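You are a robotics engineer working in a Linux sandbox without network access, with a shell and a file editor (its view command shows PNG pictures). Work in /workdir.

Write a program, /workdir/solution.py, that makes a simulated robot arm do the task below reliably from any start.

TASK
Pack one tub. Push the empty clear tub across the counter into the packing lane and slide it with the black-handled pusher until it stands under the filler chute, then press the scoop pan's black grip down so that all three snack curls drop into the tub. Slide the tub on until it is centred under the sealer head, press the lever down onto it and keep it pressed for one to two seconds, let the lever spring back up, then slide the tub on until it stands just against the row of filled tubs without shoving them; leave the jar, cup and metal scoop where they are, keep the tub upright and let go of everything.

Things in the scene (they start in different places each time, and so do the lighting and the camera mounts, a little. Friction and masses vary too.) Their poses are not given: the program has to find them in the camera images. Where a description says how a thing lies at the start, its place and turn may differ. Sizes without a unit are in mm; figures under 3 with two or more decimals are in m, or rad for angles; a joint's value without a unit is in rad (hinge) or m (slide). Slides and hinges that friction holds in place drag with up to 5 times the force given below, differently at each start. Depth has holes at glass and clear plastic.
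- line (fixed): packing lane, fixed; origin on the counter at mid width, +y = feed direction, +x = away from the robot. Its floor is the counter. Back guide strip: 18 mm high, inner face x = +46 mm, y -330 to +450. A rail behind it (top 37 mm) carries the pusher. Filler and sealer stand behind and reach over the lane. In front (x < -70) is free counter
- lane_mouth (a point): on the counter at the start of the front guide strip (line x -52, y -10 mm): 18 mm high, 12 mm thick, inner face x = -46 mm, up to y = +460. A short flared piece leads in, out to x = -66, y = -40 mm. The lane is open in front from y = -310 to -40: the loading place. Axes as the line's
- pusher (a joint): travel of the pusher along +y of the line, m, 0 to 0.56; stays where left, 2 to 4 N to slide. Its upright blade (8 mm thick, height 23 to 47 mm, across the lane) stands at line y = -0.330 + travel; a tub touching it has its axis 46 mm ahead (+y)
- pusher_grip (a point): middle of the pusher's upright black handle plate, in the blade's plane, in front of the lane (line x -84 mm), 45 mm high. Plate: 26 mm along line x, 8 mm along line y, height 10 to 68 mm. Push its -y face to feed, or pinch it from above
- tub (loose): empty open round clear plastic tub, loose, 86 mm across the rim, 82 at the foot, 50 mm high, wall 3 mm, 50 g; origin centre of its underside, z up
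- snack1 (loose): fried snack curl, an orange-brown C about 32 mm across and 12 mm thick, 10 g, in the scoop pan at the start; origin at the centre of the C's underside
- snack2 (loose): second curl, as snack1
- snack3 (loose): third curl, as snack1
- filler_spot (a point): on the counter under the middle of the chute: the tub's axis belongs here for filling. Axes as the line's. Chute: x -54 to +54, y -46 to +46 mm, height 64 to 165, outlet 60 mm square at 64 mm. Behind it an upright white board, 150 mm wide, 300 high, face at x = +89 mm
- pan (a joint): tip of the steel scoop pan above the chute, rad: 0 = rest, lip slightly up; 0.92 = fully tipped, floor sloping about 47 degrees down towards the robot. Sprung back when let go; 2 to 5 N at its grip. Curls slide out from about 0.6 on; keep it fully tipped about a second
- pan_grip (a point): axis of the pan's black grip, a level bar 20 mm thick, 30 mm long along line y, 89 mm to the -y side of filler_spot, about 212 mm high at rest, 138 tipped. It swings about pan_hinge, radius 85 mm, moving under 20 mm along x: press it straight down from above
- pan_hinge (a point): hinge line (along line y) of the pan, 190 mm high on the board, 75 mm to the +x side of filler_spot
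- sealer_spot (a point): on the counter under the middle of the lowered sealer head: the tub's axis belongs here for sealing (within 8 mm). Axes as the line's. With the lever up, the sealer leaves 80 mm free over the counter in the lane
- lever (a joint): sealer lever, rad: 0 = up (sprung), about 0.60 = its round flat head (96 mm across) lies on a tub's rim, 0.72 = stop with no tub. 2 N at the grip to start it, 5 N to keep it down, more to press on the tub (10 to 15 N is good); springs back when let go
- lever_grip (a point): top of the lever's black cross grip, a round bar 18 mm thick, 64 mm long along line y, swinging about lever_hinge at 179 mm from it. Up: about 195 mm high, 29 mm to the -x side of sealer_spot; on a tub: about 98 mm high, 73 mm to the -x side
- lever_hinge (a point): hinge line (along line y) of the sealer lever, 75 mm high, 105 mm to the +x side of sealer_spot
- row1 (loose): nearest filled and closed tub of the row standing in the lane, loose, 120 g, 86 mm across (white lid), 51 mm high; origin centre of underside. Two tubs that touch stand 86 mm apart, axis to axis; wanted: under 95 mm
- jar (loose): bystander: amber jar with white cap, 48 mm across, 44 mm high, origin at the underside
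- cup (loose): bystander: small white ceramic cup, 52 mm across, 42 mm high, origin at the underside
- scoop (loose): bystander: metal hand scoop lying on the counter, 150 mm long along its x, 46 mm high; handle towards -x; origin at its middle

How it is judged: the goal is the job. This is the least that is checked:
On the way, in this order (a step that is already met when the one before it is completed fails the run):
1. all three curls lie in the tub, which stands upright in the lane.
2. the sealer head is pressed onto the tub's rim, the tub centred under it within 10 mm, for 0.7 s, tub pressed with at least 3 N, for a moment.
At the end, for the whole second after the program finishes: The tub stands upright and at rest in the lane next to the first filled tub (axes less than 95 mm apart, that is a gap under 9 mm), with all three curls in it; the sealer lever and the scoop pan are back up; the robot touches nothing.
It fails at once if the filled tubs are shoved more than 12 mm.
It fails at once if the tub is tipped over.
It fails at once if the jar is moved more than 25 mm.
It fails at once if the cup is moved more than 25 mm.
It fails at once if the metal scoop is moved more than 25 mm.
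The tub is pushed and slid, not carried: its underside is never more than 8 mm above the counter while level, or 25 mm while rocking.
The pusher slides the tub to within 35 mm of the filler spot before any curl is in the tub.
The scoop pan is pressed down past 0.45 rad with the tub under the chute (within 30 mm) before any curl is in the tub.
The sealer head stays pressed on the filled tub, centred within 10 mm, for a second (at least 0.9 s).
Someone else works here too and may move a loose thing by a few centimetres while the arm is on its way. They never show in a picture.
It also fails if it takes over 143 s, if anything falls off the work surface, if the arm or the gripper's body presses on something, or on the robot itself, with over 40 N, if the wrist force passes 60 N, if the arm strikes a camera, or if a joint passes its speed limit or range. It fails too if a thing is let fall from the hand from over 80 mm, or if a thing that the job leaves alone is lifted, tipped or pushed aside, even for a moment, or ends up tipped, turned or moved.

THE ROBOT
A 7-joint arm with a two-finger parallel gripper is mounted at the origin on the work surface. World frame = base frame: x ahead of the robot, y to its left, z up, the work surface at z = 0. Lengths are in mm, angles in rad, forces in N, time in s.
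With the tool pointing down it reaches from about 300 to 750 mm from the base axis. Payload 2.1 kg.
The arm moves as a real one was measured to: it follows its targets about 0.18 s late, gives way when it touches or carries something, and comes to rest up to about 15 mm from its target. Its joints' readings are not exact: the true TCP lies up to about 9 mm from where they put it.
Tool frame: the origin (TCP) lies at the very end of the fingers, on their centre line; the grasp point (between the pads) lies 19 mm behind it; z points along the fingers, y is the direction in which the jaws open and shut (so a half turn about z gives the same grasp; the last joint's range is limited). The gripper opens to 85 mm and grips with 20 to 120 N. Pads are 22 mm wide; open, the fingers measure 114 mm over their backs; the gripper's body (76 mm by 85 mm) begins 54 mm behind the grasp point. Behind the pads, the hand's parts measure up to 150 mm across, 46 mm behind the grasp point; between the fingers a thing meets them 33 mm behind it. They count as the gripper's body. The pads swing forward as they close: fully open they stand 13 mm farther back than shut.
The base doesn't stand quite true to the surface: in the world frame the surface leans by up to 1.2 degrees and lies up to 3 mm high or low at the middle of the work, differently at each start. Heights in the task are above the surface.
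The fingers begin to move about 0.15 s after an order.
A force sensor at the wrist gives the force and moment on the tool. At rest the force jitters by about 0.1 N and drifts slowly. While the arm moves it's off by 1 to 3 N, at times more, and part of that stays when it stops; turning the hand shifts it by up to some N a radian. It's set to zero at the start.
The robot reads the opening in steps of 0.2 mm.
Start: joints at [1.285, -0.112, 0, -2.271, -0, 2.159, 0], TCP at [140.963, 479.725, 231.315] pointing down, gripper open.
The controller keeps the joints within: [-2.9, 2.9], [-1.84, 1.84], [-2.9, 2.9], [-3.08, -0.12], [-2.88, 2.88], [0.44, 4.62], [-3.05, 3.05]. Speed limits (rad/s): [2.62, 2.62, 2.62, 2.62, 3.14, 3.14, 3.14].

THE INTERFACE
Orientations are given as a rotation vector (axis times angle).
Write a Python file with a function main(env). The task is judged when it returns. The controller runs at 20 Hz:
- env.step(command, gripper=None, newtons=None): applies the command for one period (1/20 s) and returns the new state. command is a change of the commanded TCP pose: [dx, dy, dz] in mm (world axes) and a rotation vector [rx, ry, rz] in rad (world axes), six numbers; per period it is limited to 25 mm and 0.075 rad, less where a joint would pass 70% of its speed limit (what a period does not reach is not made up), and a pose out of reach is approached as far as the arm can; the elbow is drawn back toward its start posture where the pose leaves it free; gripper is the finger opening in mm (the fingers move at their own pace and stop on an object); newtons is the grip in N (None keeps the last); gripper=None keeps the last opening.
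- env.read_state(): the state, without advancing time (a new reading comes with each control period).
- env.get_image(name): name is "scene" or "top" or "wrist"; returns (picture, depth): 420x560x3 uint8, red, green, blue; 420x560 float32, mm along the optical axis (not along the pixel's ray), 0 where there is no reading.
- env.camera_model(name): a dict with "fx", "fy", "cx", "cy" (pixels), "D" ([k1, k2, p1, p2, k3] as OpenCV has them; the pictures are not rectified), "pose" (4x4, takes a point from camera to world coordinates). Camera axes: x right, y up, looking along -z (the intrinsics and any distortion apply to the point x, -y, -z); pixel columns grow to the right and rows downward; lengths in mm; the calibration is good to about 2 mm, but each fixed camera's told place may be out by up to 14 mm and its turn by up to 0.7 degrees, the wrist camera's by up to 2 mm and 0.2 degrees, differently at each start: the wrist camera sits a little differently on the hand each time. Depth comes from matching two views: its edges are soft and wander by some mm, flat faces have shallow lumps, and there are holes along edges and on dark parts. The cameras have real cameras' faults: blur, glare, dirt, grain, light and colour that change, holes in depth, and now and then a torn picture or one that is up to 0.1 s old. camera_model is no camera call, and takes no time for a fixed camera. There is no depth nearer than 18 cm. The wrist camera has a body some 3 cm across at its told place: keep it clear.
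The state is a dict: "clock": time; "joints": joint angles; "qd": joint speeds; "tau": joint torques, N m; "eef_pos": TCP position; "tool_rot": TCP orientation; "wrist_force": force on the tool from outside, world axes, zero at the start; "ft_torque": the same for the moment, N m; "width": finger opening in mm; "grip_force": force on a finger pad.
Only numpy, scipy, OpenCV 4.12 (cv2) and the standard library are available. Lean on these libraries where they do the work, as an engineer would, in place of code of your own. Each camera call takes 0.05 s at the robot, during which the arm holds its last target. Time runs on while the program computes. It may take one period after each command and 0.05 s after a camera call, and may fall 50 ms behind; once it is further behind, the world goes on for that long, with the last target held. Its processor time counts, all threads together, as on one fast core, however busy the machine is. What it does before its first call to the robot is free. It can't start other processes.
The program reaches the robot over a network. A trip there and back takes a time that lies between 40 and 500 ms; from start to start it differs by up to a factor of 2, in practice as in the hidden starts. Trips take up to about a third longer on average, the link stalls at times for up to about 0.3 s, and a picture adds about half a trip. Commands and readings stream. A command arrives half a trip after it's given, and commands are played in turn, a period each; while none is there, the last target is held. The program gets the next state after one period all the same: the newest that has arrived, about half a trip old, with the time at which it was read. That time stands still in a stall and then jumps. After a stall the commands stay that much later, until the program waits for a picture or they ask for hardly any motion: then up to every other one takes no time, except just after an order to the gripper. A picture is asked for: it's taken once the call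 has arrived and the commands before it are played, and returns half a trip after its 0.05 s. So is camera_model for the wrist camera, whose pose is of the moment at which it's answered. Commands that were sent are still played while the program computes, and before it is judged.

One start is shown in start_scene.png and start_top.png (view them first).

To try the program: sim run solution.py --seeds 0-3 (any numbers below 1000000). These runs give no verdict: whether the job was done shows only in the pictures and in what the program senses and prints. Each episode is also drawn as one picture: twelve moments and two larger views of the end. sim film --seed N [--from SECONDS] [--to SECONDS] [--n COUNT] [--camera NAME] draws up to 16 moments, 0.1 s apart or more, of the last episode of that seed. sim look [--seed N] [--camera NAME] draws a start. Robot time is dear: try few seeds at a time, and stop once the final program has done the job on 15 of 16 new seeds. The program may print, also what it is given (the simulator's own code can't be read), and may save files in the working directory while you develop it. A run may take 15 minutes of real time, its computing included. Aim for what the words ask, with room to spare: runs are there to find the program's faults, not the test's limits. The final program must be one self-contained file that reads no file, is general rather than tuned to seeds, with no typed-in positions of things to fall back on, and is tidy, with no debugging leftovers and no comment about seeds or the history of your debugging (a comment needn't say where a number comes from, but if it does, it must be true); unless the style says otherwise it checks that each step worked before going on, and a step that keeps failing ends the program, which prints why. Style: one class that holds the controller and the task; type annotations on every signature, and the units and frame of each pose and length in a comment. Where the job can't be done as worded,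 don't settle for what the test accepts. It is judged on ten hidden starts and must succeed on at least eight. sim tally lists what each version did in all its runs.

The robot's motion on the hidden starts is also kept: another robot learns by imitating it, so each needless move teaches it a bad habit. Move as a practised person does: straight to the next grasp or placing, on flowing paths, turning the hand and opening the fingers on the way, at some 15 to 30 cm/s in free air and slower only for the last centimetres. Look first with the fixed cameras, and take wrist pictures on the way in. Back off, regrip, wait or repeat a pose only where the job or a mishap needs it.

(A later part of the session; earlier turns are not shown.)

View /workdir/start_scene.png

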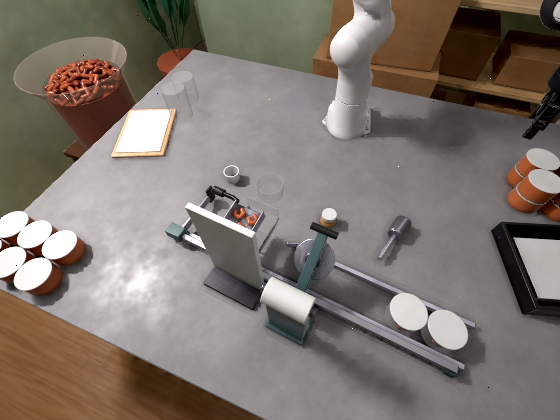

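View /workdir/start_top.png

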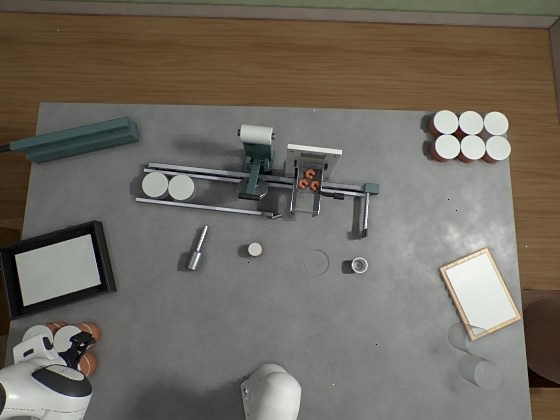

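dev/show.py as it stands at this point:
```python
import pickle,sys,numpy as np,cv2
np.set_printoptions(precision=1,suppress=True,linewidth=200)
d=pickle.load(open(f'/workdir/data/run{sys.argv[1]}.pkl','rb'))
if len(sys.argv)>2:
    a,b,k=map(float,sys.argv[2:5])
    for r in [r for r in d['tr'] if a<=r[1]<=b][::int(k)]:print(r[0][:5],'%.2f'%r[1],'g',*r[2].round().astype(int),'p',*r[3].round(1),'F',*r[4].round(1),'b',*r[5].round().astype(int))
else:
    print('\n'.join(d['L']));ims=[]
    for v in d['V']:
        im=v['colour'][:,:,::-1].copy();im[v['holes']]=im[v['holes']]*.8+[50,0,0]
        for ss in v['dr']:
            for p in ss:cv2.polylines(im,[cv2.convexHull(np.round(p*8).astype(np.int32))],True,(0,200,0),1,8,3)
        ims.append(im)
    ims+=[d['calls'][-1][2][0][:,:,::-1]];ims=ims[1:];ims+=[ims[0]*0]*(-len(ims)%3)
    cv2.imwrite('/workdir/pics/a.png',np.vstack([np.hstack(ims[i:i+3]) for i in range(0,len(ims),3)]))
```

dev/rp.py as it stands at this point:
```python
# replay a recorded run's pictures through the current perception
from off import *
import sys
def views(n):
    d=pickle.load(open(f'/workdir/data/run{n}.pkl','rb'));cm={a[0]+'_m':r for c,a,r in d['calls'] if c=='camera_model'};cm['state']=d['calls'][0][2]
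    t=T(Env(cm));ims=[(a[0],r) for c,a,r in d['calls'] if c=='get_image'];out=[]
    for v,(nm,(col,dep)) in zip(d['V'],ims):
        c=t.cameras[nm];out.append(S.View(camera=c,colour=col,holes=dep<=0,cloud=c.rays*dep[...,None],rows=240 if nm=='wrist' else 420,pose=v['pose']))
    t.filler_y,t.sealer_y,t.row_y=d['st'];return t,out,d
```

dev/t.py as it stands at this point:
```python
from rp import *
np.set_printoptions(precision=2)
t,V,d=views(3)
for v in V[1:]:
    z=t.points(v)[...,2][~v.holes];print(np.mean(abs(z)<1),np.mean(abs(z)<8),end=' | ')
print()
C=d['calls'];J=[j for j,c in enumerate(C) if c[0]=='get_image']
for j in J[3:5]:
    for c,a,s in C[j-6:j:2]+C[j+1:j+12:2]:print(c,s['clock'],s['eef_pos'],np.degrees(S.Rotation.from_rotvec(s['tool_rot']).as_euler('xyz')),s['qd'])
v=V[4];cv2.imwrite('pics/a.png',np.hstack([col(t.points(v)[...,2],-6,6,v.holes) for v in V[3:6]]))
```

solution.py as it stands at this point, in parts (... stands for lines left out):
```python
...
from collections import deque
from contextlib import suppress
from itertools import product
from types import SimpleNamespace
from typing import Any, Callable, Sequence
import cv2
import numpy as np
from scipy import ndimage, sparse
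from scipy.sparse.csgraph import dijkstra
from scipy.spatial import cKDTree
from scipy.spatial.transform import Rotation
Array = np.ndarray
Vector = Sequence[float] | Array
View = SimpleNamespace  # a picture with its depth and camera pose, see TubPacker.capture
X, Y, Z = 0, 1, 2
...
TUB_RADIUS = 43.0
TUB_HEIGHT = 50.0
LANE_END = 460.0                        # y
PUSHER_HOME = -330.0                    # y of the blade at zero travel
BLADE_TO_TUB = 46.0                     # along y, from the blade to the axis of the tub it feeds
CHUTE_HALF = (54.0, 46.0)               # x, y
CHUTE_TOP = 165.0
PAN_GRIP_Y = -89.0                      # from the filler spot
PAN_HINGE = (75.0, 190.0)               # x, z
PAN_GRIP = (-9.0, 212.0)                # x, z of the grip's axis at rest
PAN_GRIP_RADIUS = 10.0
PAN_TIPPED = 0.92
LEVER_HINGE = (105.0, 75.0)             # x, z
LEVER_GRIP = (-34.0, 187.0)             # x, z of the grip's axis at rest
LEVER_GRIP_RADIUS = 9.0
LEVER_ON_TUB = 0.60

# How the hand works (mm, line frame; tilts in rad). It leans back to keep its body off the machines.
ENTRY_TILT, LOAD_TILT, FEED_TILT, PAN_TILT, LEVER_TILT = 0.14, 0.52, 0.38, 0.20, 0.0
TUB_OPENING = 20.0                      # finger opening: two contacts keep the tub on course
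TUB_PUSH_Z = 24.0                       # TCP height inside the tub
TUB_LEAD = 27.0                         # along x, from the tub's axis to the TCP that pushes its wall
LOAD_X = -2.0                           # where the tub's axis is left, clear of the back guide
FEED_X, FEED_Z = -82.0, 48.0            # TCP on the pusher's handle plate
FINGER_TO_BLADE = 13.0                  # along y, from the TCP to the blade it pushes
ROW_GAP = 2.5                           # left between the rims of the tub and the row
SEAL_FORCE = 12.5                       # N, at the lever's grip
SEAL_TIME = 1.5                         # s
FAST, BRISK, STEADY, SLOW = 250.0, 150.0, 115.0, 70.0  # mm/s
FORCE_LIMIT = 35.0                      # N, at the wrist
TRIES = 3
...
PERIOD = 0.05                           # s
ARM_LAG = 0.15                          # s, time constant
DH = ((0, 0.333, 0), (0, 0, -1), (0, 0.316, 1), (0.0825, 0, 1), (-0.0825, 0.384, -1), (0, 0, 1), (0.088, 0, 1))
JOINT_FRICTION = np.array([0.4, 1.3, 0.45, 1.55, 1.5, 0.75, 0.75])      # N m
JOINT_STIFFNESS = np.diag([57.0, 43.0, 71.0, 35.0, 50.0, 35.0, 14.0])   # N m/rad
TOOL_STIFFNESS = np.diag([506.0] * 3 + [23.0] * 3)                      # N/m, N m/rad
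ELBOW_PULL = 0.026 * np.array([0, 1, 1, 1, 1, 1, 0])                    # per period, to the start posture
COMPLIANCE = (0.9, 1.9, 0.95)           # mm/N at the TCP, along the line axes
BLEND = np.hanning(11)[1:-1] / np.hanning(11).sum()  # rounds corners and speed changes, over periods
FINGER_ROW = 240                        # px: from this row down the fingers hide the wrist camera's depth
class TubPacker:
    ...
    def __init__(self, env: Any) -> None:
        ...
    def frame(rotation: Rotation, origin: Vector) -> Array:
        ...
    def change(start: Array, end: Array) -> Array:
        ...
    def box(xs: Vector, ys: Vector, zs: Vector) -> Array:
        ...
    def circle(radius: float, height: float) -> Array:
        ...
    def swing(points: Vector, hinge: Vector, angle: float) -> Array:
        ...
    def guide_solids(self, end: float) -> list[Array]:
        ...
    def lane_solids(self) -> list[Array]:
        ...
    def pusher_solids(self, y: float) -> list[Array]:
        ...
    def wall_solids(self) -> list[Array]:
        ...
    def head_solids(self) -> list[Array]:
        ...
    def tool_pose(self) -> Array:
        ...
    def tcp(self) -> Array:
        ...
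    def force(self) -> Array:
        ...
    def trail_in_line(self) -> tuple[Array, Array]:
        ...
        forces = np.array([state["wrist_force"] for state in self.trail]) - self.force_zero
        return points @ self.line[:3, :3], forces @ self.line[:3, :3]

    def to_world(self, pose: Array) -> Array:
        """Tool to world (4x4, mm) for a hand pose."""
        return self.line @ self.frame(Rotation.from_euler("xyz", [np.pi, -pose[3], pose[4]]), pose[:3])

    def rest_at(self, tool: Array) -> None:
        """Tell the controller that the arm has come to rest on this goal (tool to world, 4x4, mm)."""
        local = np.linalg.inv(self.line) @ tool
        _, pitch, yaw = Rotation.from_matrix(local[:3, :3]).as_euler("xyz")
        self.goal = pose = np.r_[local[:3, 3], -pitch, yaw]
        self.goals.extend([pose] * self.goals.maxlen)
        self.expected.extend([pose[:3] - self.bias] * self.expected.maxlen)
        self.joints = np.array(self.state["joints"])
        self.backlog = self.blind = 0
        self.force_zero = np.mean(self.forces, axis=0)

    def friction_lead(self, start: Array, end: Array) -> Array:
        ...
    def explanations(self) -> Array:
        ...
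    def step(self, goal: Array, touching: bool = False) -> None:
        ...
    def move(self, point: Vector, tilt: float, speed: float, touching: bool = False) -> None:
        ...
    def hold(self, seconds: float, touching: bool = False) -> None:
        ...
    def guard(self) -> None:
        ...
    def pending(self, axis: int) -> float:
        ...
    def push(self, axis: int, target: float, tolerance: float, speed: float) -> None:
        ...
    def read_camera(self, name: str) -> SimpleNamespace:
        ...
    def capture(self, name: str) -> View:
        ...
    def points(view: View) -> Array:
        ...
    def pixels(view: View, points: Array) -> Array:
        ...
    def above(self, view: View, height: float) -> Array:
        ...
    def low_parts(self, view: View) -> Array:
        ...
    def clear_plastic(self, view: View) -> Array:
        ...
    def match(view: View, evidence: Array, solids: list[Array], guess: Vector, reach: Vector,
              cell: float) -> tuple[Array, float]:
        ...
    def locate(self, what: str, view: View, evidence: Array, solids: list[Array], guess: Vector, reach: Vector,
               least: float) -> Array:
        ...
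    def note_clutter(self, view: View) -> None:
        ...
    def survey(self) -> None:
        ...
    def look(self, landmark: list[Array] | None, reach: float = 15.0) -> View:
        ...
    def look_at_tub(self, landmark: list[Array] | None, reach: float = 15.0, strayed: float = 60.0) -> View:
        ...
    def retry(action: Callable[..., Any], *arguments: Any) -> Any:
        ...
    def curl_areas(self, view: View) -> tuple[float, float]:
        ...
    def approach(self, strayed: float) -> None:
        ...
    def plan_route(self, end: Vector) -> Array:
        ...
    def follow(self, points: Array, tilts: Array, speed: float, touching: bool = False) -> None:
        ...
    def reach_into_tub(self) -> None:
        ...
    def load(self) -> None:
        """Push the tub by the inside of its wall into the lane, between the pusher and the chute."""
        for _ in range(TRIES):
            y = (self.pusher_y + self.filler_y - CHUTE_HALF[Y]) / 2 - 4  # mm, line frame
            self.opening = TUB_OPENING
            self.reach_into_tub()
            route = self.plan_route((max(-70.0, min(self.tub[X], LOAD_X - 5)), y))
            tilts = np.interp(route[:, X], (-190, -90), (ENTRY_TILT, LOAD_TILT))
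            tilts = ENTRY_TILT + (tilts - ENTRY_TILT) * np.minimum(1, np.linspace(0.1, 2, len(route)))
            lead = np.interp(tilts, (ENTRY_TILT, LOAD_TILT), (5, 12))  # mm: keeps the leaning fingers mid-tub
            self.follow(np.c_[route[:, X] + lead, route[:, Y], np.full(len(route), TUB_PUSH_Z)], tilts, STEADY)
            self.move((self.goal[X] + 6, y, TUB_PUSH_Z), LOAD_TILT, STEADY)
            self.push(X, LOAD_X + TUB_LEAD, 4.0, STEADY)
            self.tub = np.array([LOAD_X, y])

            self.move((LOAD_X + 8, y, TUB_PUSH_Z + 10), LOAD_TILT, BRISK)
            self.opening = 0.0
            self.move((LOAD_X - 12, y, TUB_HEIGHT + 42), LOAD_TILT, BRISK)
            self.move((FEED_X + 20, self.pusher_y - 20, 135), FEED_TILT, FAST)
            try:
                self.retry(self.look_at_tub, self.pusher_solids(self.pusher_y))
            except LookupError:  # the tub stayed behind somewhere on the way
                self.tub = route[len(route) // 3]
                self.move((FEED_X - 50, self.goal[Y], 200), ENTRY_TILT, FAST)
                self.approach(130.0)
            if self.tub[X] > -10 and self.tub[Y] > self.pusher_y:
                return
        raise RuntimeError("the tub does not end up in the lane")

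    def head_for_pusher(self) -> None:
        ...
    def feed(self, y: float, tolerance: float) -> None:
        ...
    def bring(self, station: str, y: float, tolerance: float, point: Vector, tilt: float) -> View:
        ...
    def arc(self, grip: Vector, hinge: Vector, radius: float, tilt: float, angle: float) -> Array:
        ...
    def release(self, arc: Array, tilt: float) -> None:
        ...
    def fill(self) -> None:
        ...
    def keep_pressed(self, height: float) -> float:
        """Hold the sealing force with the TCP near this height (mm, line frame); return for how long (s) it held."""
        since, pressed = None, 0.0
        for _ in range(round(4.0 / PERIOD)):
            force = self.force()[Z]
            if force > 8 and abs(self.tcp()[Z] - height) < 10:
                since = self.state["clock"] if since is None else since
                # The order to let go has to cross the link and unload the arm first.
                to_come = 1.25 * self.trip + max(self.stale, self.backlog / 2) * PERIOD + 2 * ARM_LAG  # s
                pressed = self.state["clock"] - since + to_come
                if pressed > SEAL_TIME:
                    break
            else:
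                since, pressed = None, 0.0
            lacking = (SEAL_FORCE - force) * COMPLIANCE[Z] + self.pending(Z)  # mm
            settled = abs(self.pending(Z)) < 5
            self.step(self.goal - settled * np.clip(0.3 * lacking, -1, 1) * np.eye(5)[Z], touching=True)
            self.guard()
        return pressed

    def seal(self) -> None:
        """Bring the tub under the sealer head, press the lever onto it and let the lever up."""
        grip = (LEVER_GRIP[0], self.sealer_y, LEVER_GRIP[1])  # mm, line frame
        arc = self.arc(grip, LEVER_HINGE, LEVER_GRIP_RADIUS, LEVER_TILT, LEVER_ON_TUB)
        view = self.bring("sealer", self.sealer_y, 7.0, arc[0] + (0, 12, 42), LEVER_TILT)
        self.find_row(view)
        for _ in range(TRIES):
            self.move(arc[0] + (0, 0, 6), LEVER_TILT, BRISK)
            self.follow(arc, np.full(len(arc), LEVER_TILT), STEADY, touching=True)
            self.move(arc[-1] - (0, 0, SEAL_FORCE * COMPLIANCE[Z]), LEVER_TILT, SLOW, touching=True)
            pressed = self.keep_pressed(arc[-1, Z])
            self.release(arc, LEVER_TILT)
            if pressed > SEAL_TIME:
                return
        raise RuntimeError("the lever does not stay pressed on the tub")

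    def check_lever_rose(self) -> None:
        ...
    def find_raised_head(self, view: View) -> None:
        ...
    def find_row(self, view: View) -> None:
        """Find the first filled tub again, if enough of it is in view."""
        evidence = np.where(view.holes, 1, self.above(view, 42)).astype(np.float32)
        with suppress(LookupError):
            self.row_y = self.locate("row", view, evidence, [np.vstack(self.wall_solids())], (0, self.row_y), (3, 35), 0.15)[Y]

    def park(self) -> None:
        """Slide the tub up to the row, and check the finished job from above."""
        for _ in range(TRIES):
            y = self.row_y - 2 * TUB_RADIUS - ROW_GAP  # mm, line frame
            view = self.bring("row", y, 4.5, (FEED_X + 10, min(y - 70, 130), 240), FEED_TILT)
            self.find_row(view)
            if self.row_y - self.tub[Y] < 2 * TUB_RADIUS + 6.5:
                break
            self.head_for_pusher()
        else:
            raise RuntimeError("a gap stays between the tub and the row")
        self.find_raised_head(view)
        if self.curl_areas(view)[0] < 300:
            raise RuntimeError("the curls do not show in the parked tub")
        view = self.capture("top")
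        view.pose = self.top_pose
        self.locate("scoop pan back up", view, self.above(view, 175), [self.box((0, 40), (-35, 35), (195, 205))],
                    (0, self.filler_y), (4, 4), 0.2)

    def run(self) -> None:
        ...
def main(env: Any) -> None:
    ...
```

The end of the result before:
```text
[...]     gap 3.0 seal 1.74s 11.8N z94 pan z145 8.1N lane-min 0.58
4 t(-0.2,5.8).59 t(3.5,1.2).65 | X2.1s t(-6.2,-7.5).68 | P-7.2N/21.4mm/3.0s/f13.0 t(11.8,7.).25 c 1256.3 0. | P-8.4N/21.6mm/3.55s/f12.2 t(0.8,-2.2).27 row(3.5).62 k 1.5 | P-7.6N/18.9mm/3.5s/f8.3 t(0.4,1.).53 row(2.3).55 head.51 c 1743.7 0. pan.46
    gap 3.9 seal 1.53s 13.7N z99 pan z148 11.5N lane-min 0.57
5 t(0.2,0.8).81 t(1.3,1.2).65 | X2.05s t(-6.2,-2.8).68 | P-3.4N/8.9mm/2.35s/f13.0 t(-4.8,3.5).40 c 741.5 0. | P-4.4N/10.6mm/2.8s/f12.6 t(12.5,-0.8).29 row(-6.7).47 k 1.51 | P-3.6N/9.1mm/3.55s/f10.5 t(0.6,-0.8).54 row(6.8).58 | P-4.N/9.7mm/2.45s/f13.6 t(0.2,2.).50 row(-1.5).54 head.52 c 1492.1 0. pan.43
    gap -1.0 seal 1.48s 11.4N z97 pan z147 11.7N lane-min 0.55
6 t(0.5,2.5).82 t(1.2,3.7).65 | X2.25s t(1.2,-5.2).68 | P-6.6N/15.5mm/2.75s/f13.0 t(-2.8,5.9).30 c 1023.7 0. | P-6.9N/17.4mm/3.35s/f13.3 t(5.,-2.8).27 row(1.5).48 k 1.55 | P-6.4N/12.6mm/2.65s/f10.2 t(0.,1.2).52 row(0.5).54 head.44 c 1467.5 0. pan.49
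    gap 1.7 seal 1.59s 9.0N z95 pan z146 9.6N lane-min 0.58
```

```bash
cd /workdir; python3 dev/show.py 0 32.5 37 3; echo; python3 dev/show.py 1 36.5 42 5; python3 dev/show.py 1 | grep -E "row|tub|seal|push"|tail -13; cp pics/a.png pics/b.png; python3 dev/show.py 0 >/dev/null
```

View /workdir/pics/b.png

View /workdir/pics/a.png

```text
look 32.54 g -31 71 238 p -66.5 38.2 186.3 F -1.8 0.4 2.0 b 1 2 0
look 32.72 g -31 71 238 p -56.8 52.8 201.0 F -0.9 -0.1 0.9 b 1 2 -1
look 33.62 g -31 66 223 p -25.4 66.8 196.7 F 0.2 0.1 -1.1 b 2 1 -7
look 33.75 g -31 59 202 p -25.4 66.8 196.7 F 0.0 -0.1 -1.7 b 3 0 -13
look 33.89 g -38 59 187 p -25.4 66.8 196.7 F 0.1 -0.0 -1.7 b 3 0 -13
look 34.08 g -48 59 173 p -25.4 66.3 196.7 F -0.1 -0.0 -1.7 b 3 0 -13
look 34.23 g -57 59 158 p -24.3 63.7 195.9 F 0.1 0.1 -0.9 b 3 0 -13
look 34.31 g -64 59 142 p -24.0 62.0 192.9 F -0.6 1.3 1.9 b 3 0 -13
look 34.39 g -70 59 126 p -24.2 59.8 187.2 F -0.2 0.6 1.7 b 3 0 -13
look 34.67 g -74 59 109 p -33.6 55.3 156.2 F -0.8 1.5 2.5 b 3 0 -13
look 34.78 g -76 59 94 p -37.9 55.5 148.2 F 0.6 1.3 1.4 b 3 0 -13
look 34.93 g -76 59 86 p -41.1 55.7 141.5 F 1.3 2.0 2.4 b 3 0 -13
look 35.12 g -76 59 86 p -46.7 56.1 126.8 F 2.8 1.6 2.2 b 3 0 -13
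look 35.25 g -76 59 86 p -50.6 56.5 113.3 F 3.2 1.9 3.0 b 3 0 -13
look 35.42 g -76 59 86 p -53.7 57.0 96.2 F 3.6 1.8 3.8 b 3 0 -13
look 35.56 g -54 57 92 p -54.3 57.1 92.2 F -9.3 -0.4 42.5 b 3 0 -13
look 35.73 g -54 57 92 p -54.3 57.2 92.2 F -5.4 0.9 27.2 b 3 0 -13
look 35.86 g -54 57 92 p -54.3 57.2 92.2 F -5.0 0.9 26.3 b 3 0 -13
look 36.00 g -54 57 92 p -54.3 57.2 92.2 F -5.3 0.8 26.4 b 3 0 -13
look 36.17 g -54 57 92 p -54.1 57.2 92.4 F -5.0 1.3 22.9 b 3 0 -13

look 36.51 g -59 65 153 p -29.7 73.2 231.6 F 1.2 0.6 0.1 b 0 -1 0
look 36.74 g -70 65 126 p -29.4 72.4 225.7 F 1.4 0.7 1.1 b 0 -1 0
look 37.01 g -76 65 98 p -33.3 63.9 194.1 F 1.3 0.3 0.4 b 0 -1 0
look 37.27 g -76 65 86 p -47.5 64.0 174.5 F -0.9 2.3 5.1 b 0 -1 0
look 37.43 g -76 65 86 p -56.5 64.3 159.3 F -1.0 2.6 5.7 b 0 -1 0
look 37.74 g -76 65 86 p -70.5 65.2 126.3 F -0.4 1.7 4.8 b 0 -1 0
look 38.02 g -76 65 86 p -76.7 65.9 98.7 F -1.1 0.8 5.1 b 0 -1 0
look 38.27 g -76 65 86 p -77.2 66.0 94.4 F -2.8 0.6 7.7 b 0 -1 0
look 38.51 g -76 65 85 p -77.2 66.0 94.4 F -2.2 0.6 8.0 b 0 -1 0
look 38.76 g -76 65 83 p -77.3 66.0 94.4 F -2.3 0.5 7.8 b 0 -1 0
look 39.02 g -76 65 82 p -77.3 66.0 94.4 F -2.2 0.4 7.8 b 0 -1 0
look 39.22 g -76 65 82 p -77.3 66.0 94.4 F -2.3 0.5 8.0 b 0 -1 0
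look 39.50 g -76 65 82 p -77.3 66.0 94.3 F -2.5 0.3 8.8 b 0 -1 0
look 39.74 g -76 65 81 p -77.3 66.0 94.3 F -2.6 0.3 9.4 b 0 -1 0
look 40.02 g -76 65 81 p -77.3 66.0 94.3 F -2.8 0.3 9.8 b 0 -1 0
relea 40.19 g -72 65 118 p -77.3 66.0 94.3 F -2.8 0.2 9.9 b 0 -1 0
relea 40.46 g -59 65 154 p -77.3 66.0 94.3 F -2.9 0.2 10.0 b 0 -1 0
relea 40.74 g -39 65 186 p -77.3 66.0 94.3 F -3.0 0.2 10.3 b 0 -1 0
relea 41.01 g -31 65 221 p -75.9 65.8 103.5 F -1.0 0.6 4.2 b 0 -1 0
relea 41.24 g -66 42 218 p -66.0 65.0 139.1 F 0.8 0.4 3.4 b 0 -1 0
relea 41.44 g -86 22 192 p -51.0 64.3 169.6 F 2.8 0.4 2.8 b 0 -1 0
relea 41.77 g -84 4 131 p -34.9 63.4 204.7 F 2.0 0.8 0.1 b 0 -1 0
feed 41.99 g -82 -7 83 p -30.9 59.4 218.1 F 2.4 1.2 0.5 b 0 -1 0
 32.6   push 1 7.9 [-83.    5.8  45.8] F [ -2.2 -10.1   2. ] defl 27.9 T 4.2 f2b 11.1
 35.7   see tub [-1.7 63. ] d [ 0.5 -2. ] 0.26
 35.7   see pusher [ 0.  17.2] d [ 0.  -1.8] 0.57
 35.7   see row [ -1.4 292.1] d [-1.4 -5.2] 0.53
 47.0   push 1 149.0 [-87.7 147.5  44.7] F [-3.4 -9.5  2.9] defl 25.2 T 4.45 f2b 8.6
 49.7   see tub [ -0.9 202.6] d [ 0.8 -1. ] 0.53
 49.7   see pusher [  0.  156.3] d [ 0.  -1.2] 0.51
 49.7   see row [  1.7 295.5] d [1.7 3.4] 0.57
 58.2   push 1 150.3 [-84.2 148.9  43.4] F [ -2.4 -10.4   2.6] defl 24.5 T 7.15 f2b 10.7
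 60.9   see tub [ -0.7 208.6] d [0.2 1.6] 0.52
 60.9   see pusher [  0.  161.3] d [0.  0.2] 0.51
 60.9   see row [  2.  294.6] d [ 2.  -0.9] 0.55
 60.9   see sealer head back up [-0.1 63.8] d [-0.1 -1.2] 0.52
```

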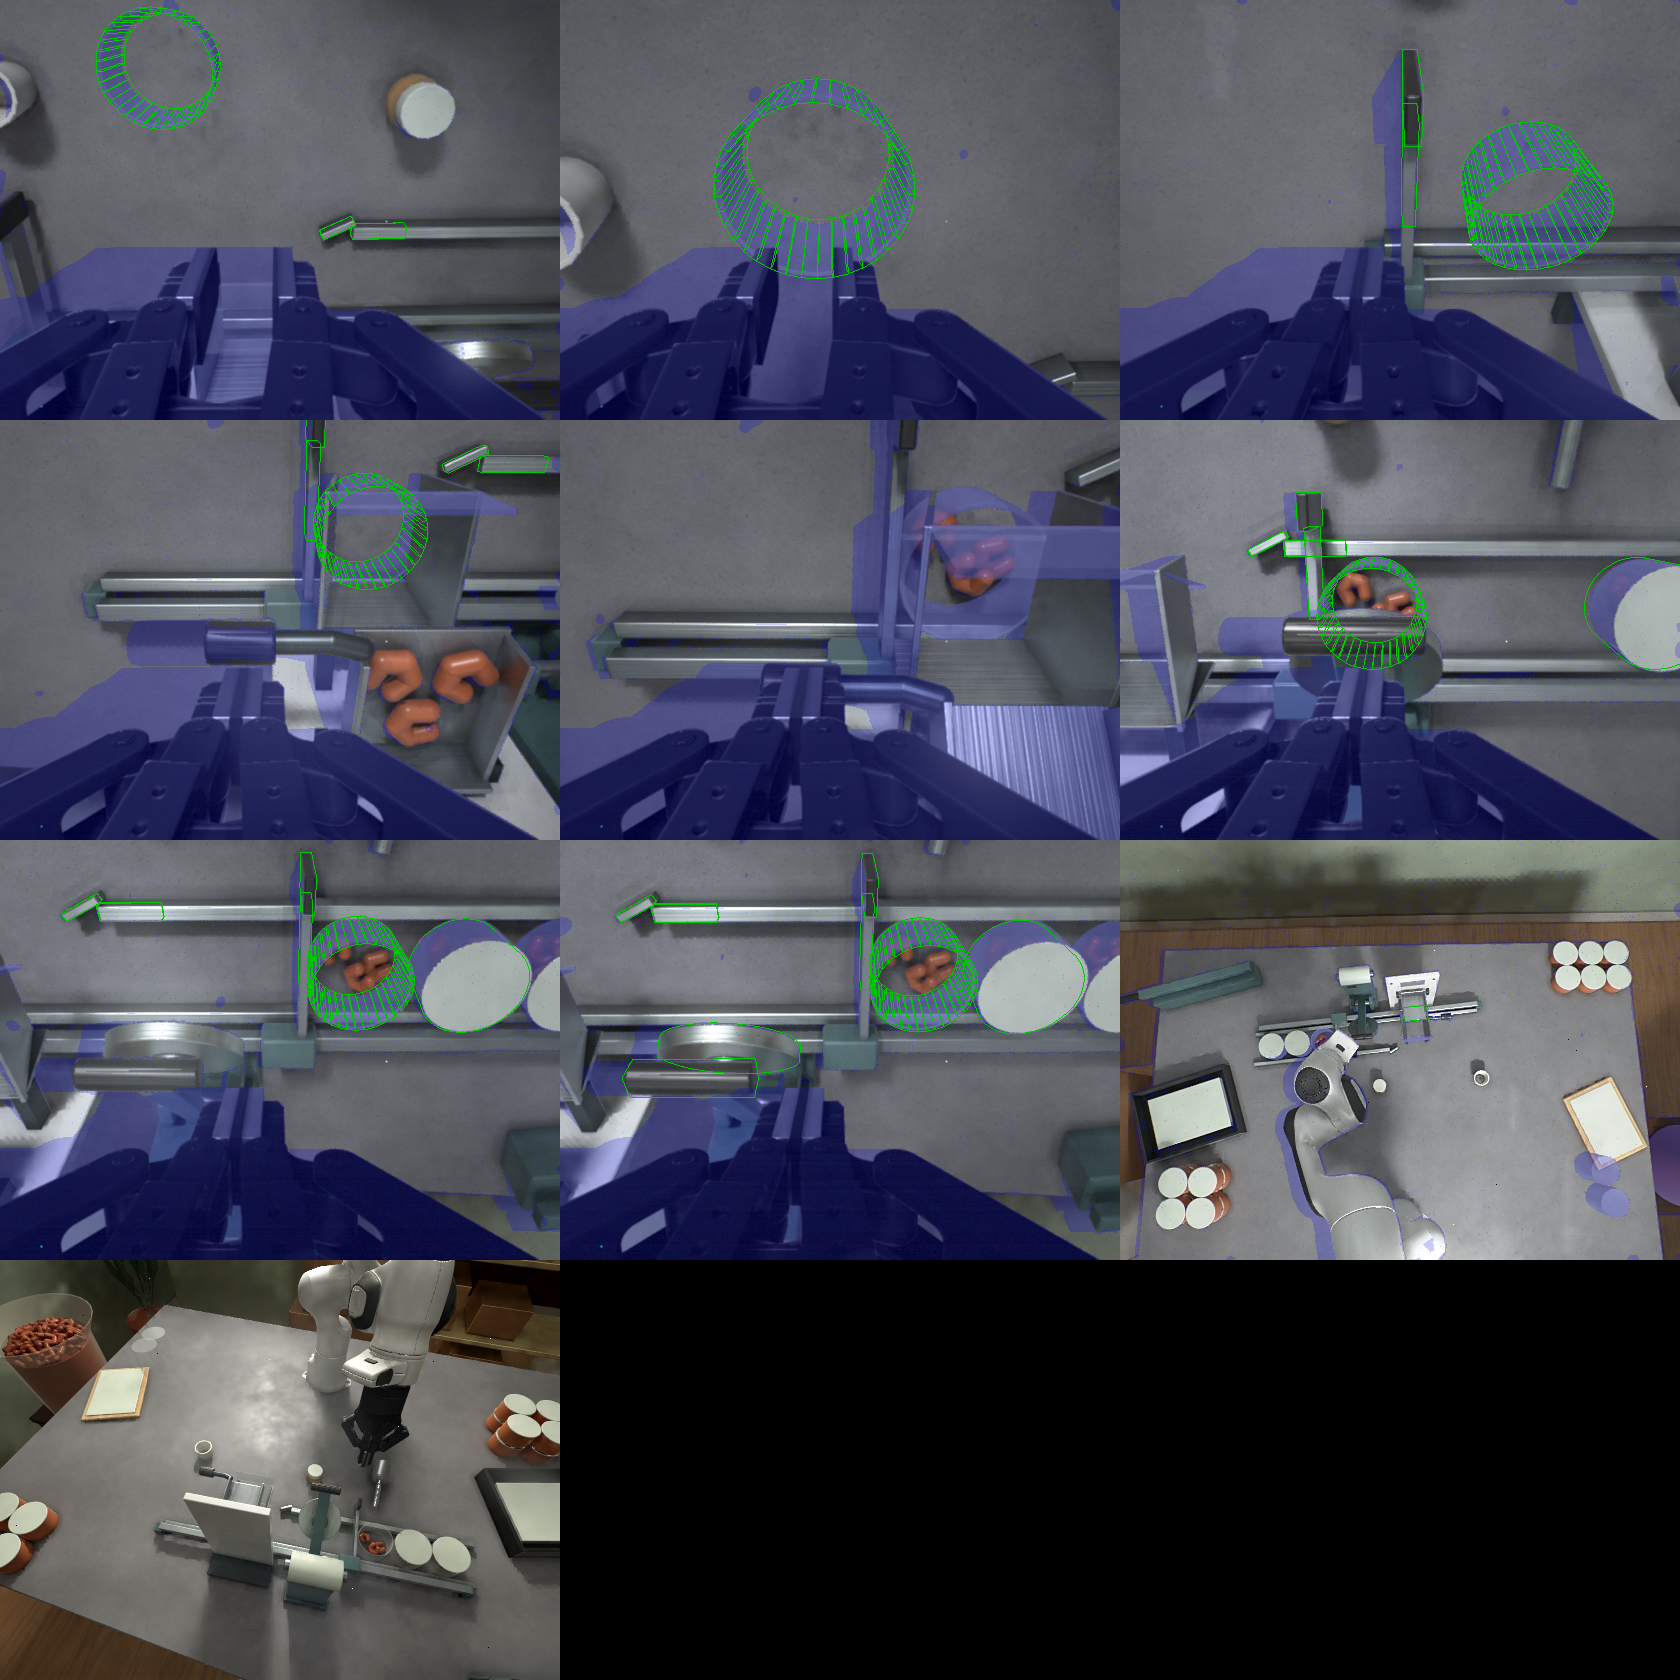

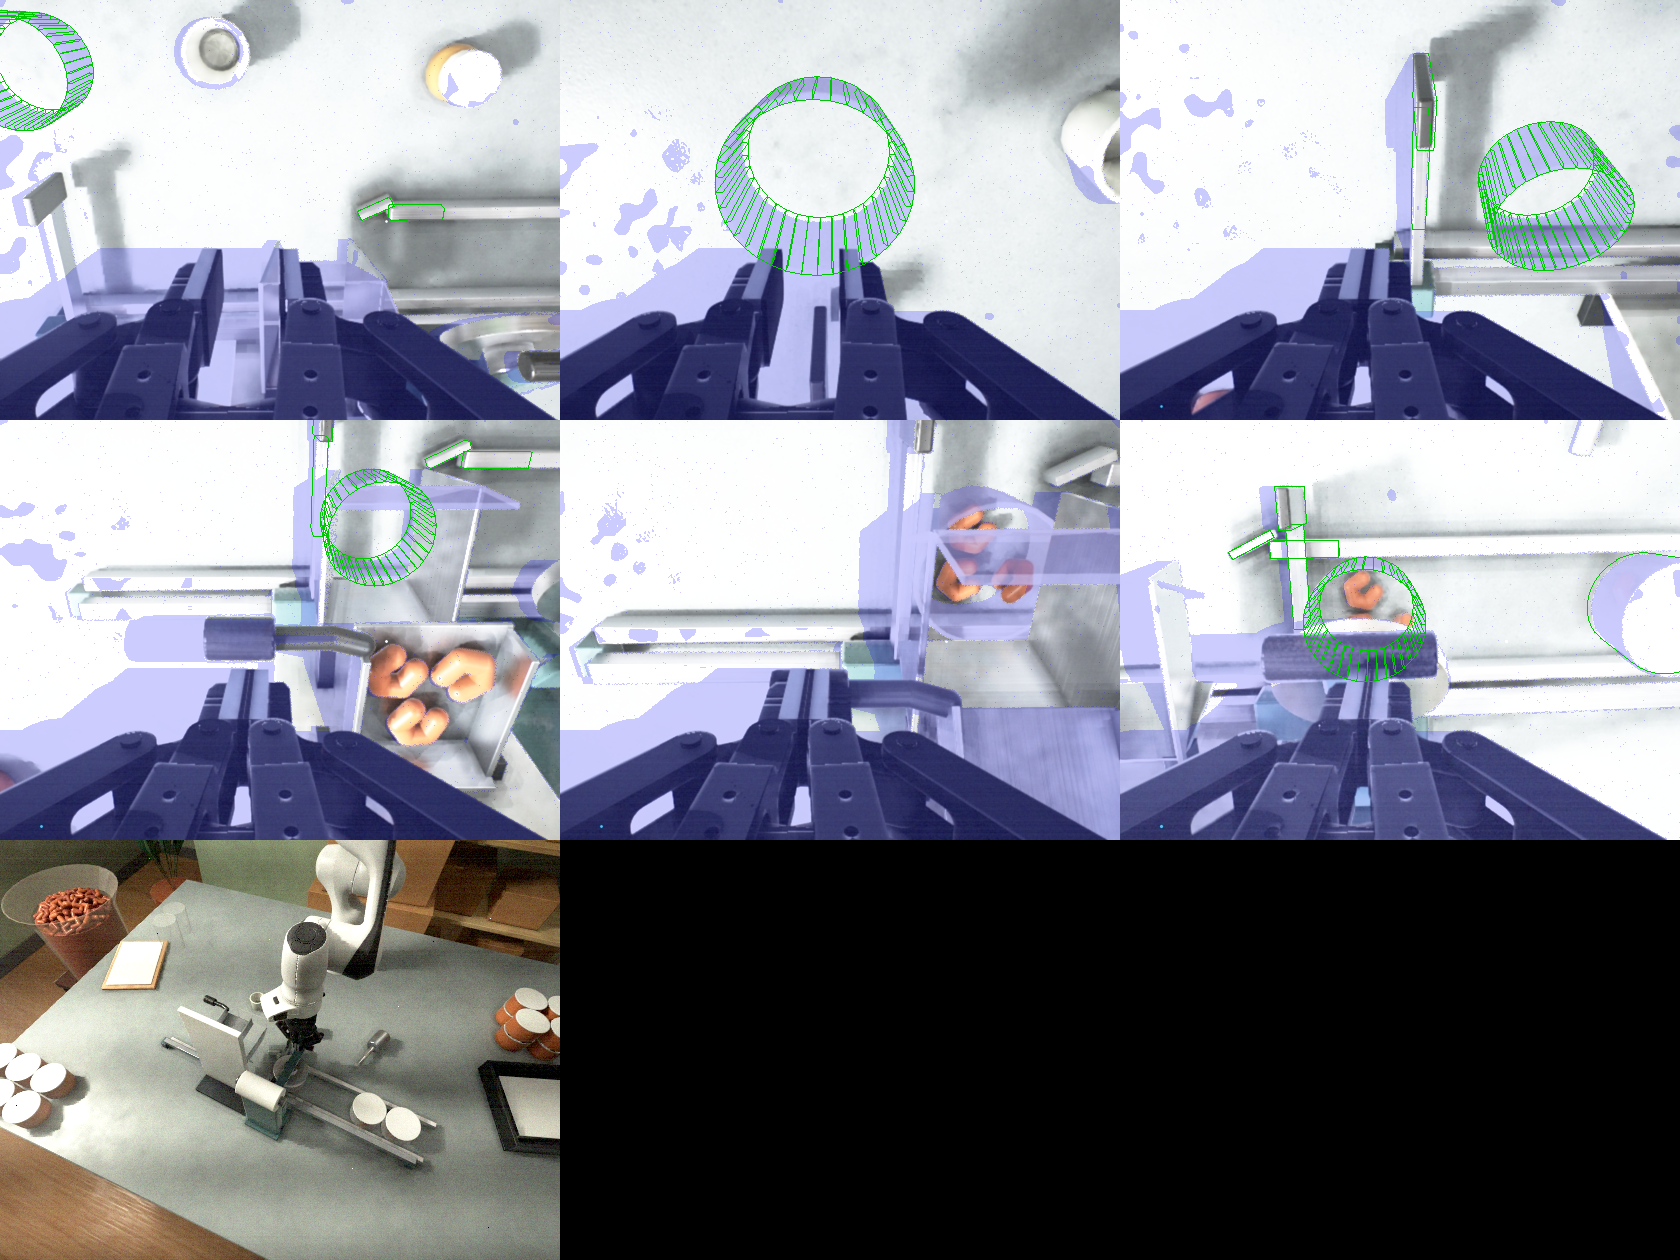

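```bash
cd /workdir; cat > dev/t.py <<'E'
from rp import *
np.set_printoptions(precision=2)
for n in (0,6):
  t,V,d=views(n);last=0
  for c,a,s in d['calls']:
    if c=='step' and abs(s['qd']).max()>1.35 and s['clock']>last+.14:print(n,s['clock'],s['eef_pos'].round(),s['joints'],s['qd']);last=s['clock']
ims=[]
for n in (1,2,4,5,6):
    t,V,d=views(n);print(n,end=' ')
    for i in (0,6,7):
        v=V[i];ev=np.where(v.holes,1,t.above(v,42 if i else 25)).astype(np.float32);T.ims.clear()
        t.locate('row',v,ev,[np.vstack(t.wall_solids())],(0,t.row_y),(0,15),-1)
        t.locate('lid',v,np.where(v.holes,-1,t.above(v,42 if i else 25)).astype(np.float32),[t.circle(43,51)],(0,t.row_y),(0,15),-1)
        t.locate('h',v,t.above(v,70),t.head_solids(),(0,t.sealer_y),(0,15),-1)
        if i and n in(4,5):ims.append(T.ims[0][150:850,900:])
        print()
cv2.imwrite('pics/a.png',np.vstack([np.hstack(ims[:2]),np.hstack(ims[2:])]))
E
python3 dev/t.py
```

View /workdir/pics/a.png

```text
0 9.6917 [ 363. -301.   26.] [-0.66  0.2   0.01 -2.61  0.75  2.96 -1.24] [-0.39  0.    0.76  0.    1.38  0.29 -1.01]
0 9.85 [ 375. -289.   28.] [-0.73  0.2   0.15 -2.6   1.    3.01 -1.45] [-0.54  0.07  0.88  0.1   1.8   0.27 -1.5 ]
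0 9.9917 [ 386. -281.   29.] [-0.8   0.21  0.26 -2.57  1.26  3.04 -1.67] [-0.4   0.15  0.64  0.27  1.81  0.14 -1.62]
0 10.1333 [ 400. -276.   29.] [-0.84  0.24  0.32 -2.53  1.51  3.05 -1.9 ] [-0.1   0.18  0.22  0.35  1.63 -0.   -1.54]
0 13.425 [ 494. -310.  103.] [-0.61  0.2   0.1  -2.39  1.1   2.95 -1.47] [-0.   -0.38 -0.46 -0.18 -1.39 -0.43  1.02]
0 19.6083 [ 445. -213.   78.] [-0.57  0.08  0.21 -2.64  0.91  3.05 -1.15] [-0.   -0.49 -0.26 -0.16 -1.37 -0.38  1.16]
0 27.1667 [ 428. -202.  102.] [-0.25 -0.05 -0.13 -2.73  0.8   3.   -1.02] [ 0.28  0.64  0.    0.23  1.59  0.32 -1.31]
0 31.5167 [455. -55.  55.] [ 0.12  0.14  0.02 -2.65  1.46  3.26 -1.23] [ 0.08 -0.08 -0.37 -0.19 -1.58 -0.14  1.21]
0 31.7 [464. -71.  64.] [ 0.15  0.11 -0.08 -2.7   1.1   3.23 -0.94] [ 0.17 -0.27 -0.59 -0.36 -2.16 -0.1   1.75]
0 31.9667 [468. -67.  81.] [ 0.07  0.03 -0.1  -2.78  0.52  3.2  -0.45] [-0.81 -0.37  0.44 -0.19 -2.17 -0.29  1.88]
6 44.45 [518. 101.  89.] [ 1.13  0.18 -0.89 -2.62 -0.1   3.09  0.38] [ 1.16 -0.5  -1.45  0.01 -1.53 -0.43  1.07]
6 44.6333 [515. 108. 118.] [ 1.26  0.05 -1.07 -2.6  -0.45  2.97  0.63] [ 0.01 -0.9  -0.16  0.17 -1.95 -0.91  1.36]
1 row [  0.   296.88] 0.72 | lid [  0.   296.88] 0.83 | h [ 0. 65.] 0.73 | 
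row [  0.   294.38] 0.53 | lid [  0.   295.13] 0.45 | h [ 0. 64.] 0.42 | 
row [  0.   296.13] 0.54 | lid [  0.   295.38] 0.89 | h [ 0.   63.25] 0.55 | 
2 row [  0.   299.03] 0.66 | lid [  0.   299.28] 0.80 | h [ 0. 69.] 0.72 | 
row [  0.   300.28] 0.52 | lid [  0.   301.28] 0.45 | h [ 0.  70.5] 0.43 | 
row [  0.   302.53] 0.55 | lid [  0.   302.03] 0.89 | h [ 0.  70.5] 0.56 | 
4 row [  0.   284.33] 0.61 | lid [  0.   284.33] 0.76 | h [ 0.   78.25] 0.66 | 
row [  0.   287.58] 0.62 | lid [  0.   289.33] 0.60 | h [ 0.   83.25] 0.43 | 
row [  0.   290.08] 0.51 | lid [  0.   289.83] 0.90 | h [ 0. 84.] 0.51 | 
5 row [  0.   300.26] 0.67 | lid [  0.   300.51] 0.82 | h [ 0.  63.5] 0.72 | 
row [  0.   298.76] 0.47 | lid [  0.   300.26] 0.39 | h [ 0.   63.75] 0.42 | 
row [  0.   301.01] 0.55 | lid [  0.   300.76] 0.89 | h [ 0.  63.5] 0.55 | 
6 row [  0.   287.34] 0.62 | lid [  0.   287.84] 0.76 | h [ 0.  56.5] 0.73 | 
row [  0.   290.84] 0.48 | lid [  0.   290.34] 0.39 | h [ 0. 59.] 0.41 | 
row [  0.   291.59] 0.52 | lid [  0.   291.59] 0.89 | h [ 0. 59.] 0.44 |
```

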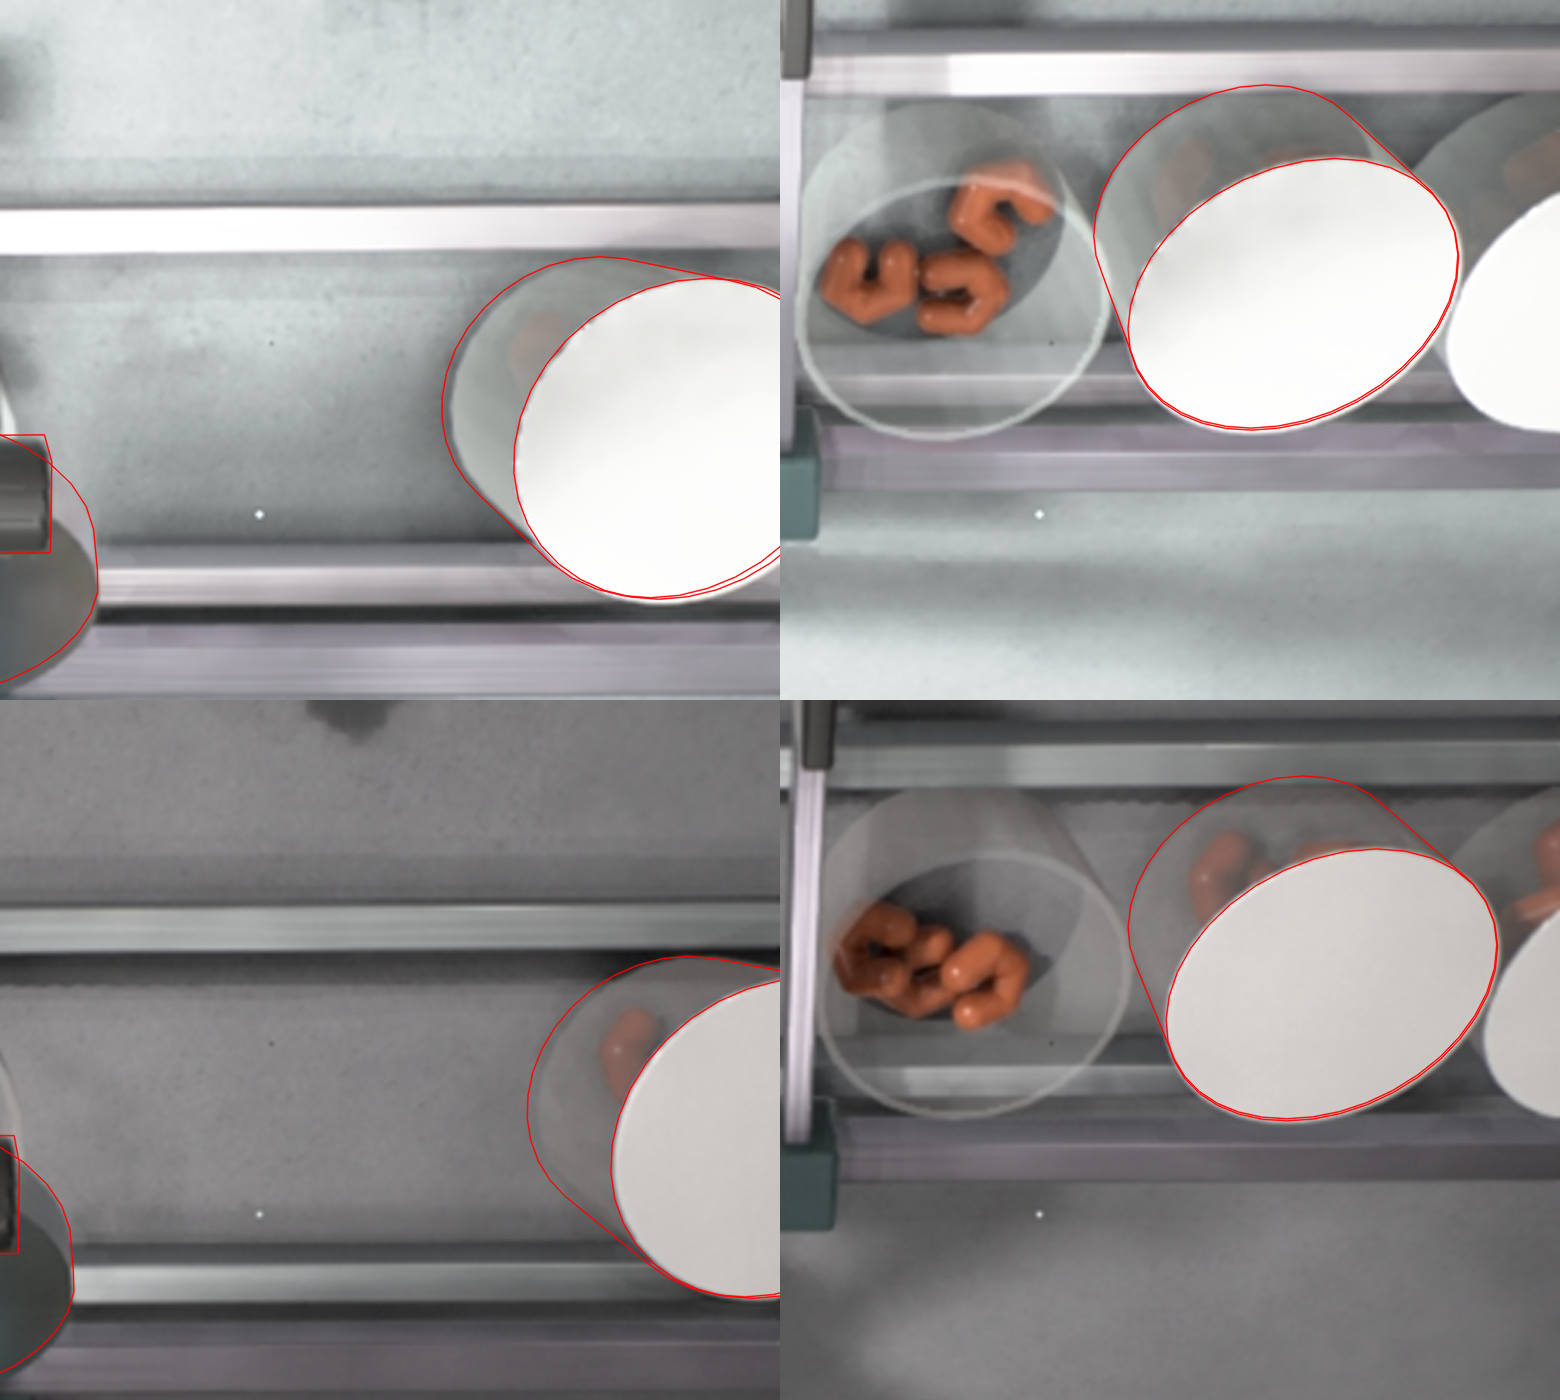

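```bash
cd /workdir; export OMP_NUM_THREADS=1 OPENBLAS_NUM_THREADS=1; (cat dev/ed.py; cat <<'E'
between('        """Tool to world (4x4, mm) for a hand pose."""','    def rest_at','''        """Tool to world (4x4, mm) for a hand pose.

        In front of the lane the hand also leans sideways, so that it stays in the arm's plane:
        the wrist is almost straight there, and leaning out of that plane would make it whirl.
        """
        from_base = pose[:3] + self.line[:3, 3] @ self.line[:3, :3]  # mm, line axes
        bearing = np.clip(np.arctan2(from_base[Y], from_base[X]), -0.85, 0.85)
        roll = np.arctan(np.sin(pose[3]) * np.tan(bearing)) * np.interp(pose[X], (-80, 20), (1.0, 0.3))
        return self.line @ self.frame(Rotation.from_euler("xyz", [np.pi + roll, -pose[3], pose[4]]), pose[:3])

''')
rep("0.14, 0.52, 0.38, 0.20, 0.0","0.14, 0.54, 0.30, 0.20, 0.0")
rep("FEED_X, FEED_Z = -82.0","FEED_X, FEED_Z = -85.0")
rep("LOAD_X = -2.0 ","LOAD_X = -1.0 ");rep("TUB_LEAD = 27.0","TUB_LEAD = 30.0")
rep("(-190, -90), (ENTRY_TILT, LOAD_TILT)","(-190, -70), (ENTRY_TILT, LOAD_TILT)")
between("        evidence = np.where(view.holes, 1, self.above(view, 42))","    def park",'''        lid = np.where(view.holes, -1, self.above(view, 42)).astype(np.float32)
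        with suppress(LookupError):
            self.row_y = self.locate("row", view, lid, [self.circle(TUB_RADIUS, TUB_HEIGHT + 1)],
                                     (0, self.row_y), (0, 35), 0.2)[Y]

''')
rep("if force > 8 and abs(self.tcp()[Z] - height) < 10:","if force > (6.5 if since is None else 5.5) and abs(self.tcp()[Z] - height) < 11:")
rep("SEAL_FORCE * COMPLIANCE[Z])","SEAL_FORCE * COMPLIANCE[Z] + 3)")
rep("min(y - 70, 130), 240), FEED_TILT","min(y - 80, 115), 240), FEED_TILT")
rep("(FEED_X + 20, self.pusher_y - 20, 135)","(FEED_X + 30, self.pusher_y - 8, 135)")
open('solution.py','w').write(s)
E
) | python3 -
cat > dev/js.py <<'E'
exec(open('dev/ctl.py').read().split('F0=')[0])
from multiprocessing import Pool
import itertools
LIM=np.array([2.62]*4+[3.14]*3)
class B(S.TubPacker):
    def survey(s):pass
    def note_clutter(s,v):pass
    def look_at_tub(s,*a):s.hold(.75);s.rest_at(s.to_world(s.goal));s.n+=1
    def locate(s,w,v,e,so,g,*a):return np.array(g)
    def low_parts(s,v):pass
    def capture(s,n):return S.View()
    def above(s,*a):pass
    def curl_areas(s,v):return 1000,0
    def find_row(s,v):pass
    def keep_pressed(s,h):return 2
    def check_lever_rose(s):pass
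    def step(s,g,touching=False):
        q=s.env.a.qd.copy();super().step(g,touching);s.pk[s.n]=max(s.pk[s.n],(abs(s.env.a.qd-q)/.05/LIM).max());s.Q.append(s.env.a.q)
def one(a):
    x,y,yaw,tub=a;t=B(E2(load(3),6,1));t.line=t.frame(Ro.from_euler('z',yaw),(x,y,0));t.trip=.3;t.n=0;t.pk=np.zeros(9);t.Q=[]
    t.tub=np.array(tub,float);t.pusher_y,t.filler_y,t.sealer_y,t.row_y=-322,-100,70,295;t.clutter=np.array([[-165,-170,40.]]) if tub[1]>0 else np.zeros((0,3))
    try:t.run();r=''
    except Exception as e:r=repr(e)
    Q=np.array(t.Q);return f'{a} {(t.pk[:6]*100).astype(int)} q4 {Q[:,3].min():.2f} q5 {abs(Q[:,4]).max():.2f} q3 {abs(Q[:,2]).max():.2f} {r}'
print('\n'.join(Pool(4).map(one,[(x,y,yaw,tub) for x in (515,570,645) for y,yaw,tub in ((-50,-.13,(-190,-315)),(-50,.13,(-205,-170)),(60,-.13,(-175,35)),(60,.13,(-205,-170)))])))
E
PYTHONPATH=dev python3 dev/js.py
cat > dev/t.py <<'E'
from rp import *
for n in range(7):
    t,V,d=views(n);L=S.TubPacker.locate;v=V[0]
    z=L(t,'h',V[6],t.above(V[6],70),t.head_solids(),(0,t.sealer_y),(0,15),-1)[1]-t.sealer_y
    low=t.low_parts(v);o=[]
    for ev in (low,t.above(v,5)*(t.points(v)[...,2]<75),t.above(v,9)*(t.points(v)[...,2]<75)):
      for so in ([t.box((-58,-46),(420,460),(9,18))],t.guide_solids(30)):o.append(L(t,'',v,ev,so,(0,0),(0,15),-1)[1]+z)
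    v=V[4];pl=[np.array([(x*a,s*b,h) for x in(-1,1) for a,b,h in((30,30,64),(54,46,165))]) for s in (-1,1)]
    o.append(L(t,'',v,np.where(v.holes,-1,t.above(v,175)).astype(np.float32),[t.box((-5,60),(-38,38),(195,205))],(0,t.filler_y),(0,15),-1)[1]-t.filler_y-z)
    print(n,'%.1f'%z,np.array(o))
E
python3 dev/t.py
```

```text
0 0.0 [ 3.2 -0.2  5.5 -1.   2.2  0.2  0.2]
1 -1.0 [-1.  -0.5 -0.8 -1.5 -1.8  0.5 -1.8]
2 1.5 [0.  2.8 0.  2.8 0.  2.8 0.5]
3 -0.5 [-4.   1.5 -3.5  1.  -4.8  1.5  1.8]
4 5.0 [ 4.2  5.5  4.8  5.2  3.8  5.8 -1. ]
5 0.0 [-0.5 -0.5  0.  -0.8  0.  -0.8  2. ]
6 2.5 [1.5 3.5 2.5 3.  0.  4.  1.5]
Traceback (most recent call last):
  File "/workdir/dev/js.py", line 1, in <module>
    exec(open('dev/ctl.py').read().split('F0=')[0])
    ~~~~^^^^^^^^^^^^^^^^^^^^^^^^^^^^^^^^^^^^^^^^^^^
  File "<string>", line 1, in <module>
  File "/workdir/dev/off.py", line 2, in <module>
    from u import *
  File "/workdir/dev/u.py", line 1, in <module>
    import pickle,numpy as np,cv2
ModuleNotFoundError: No module named 'cv2'
```

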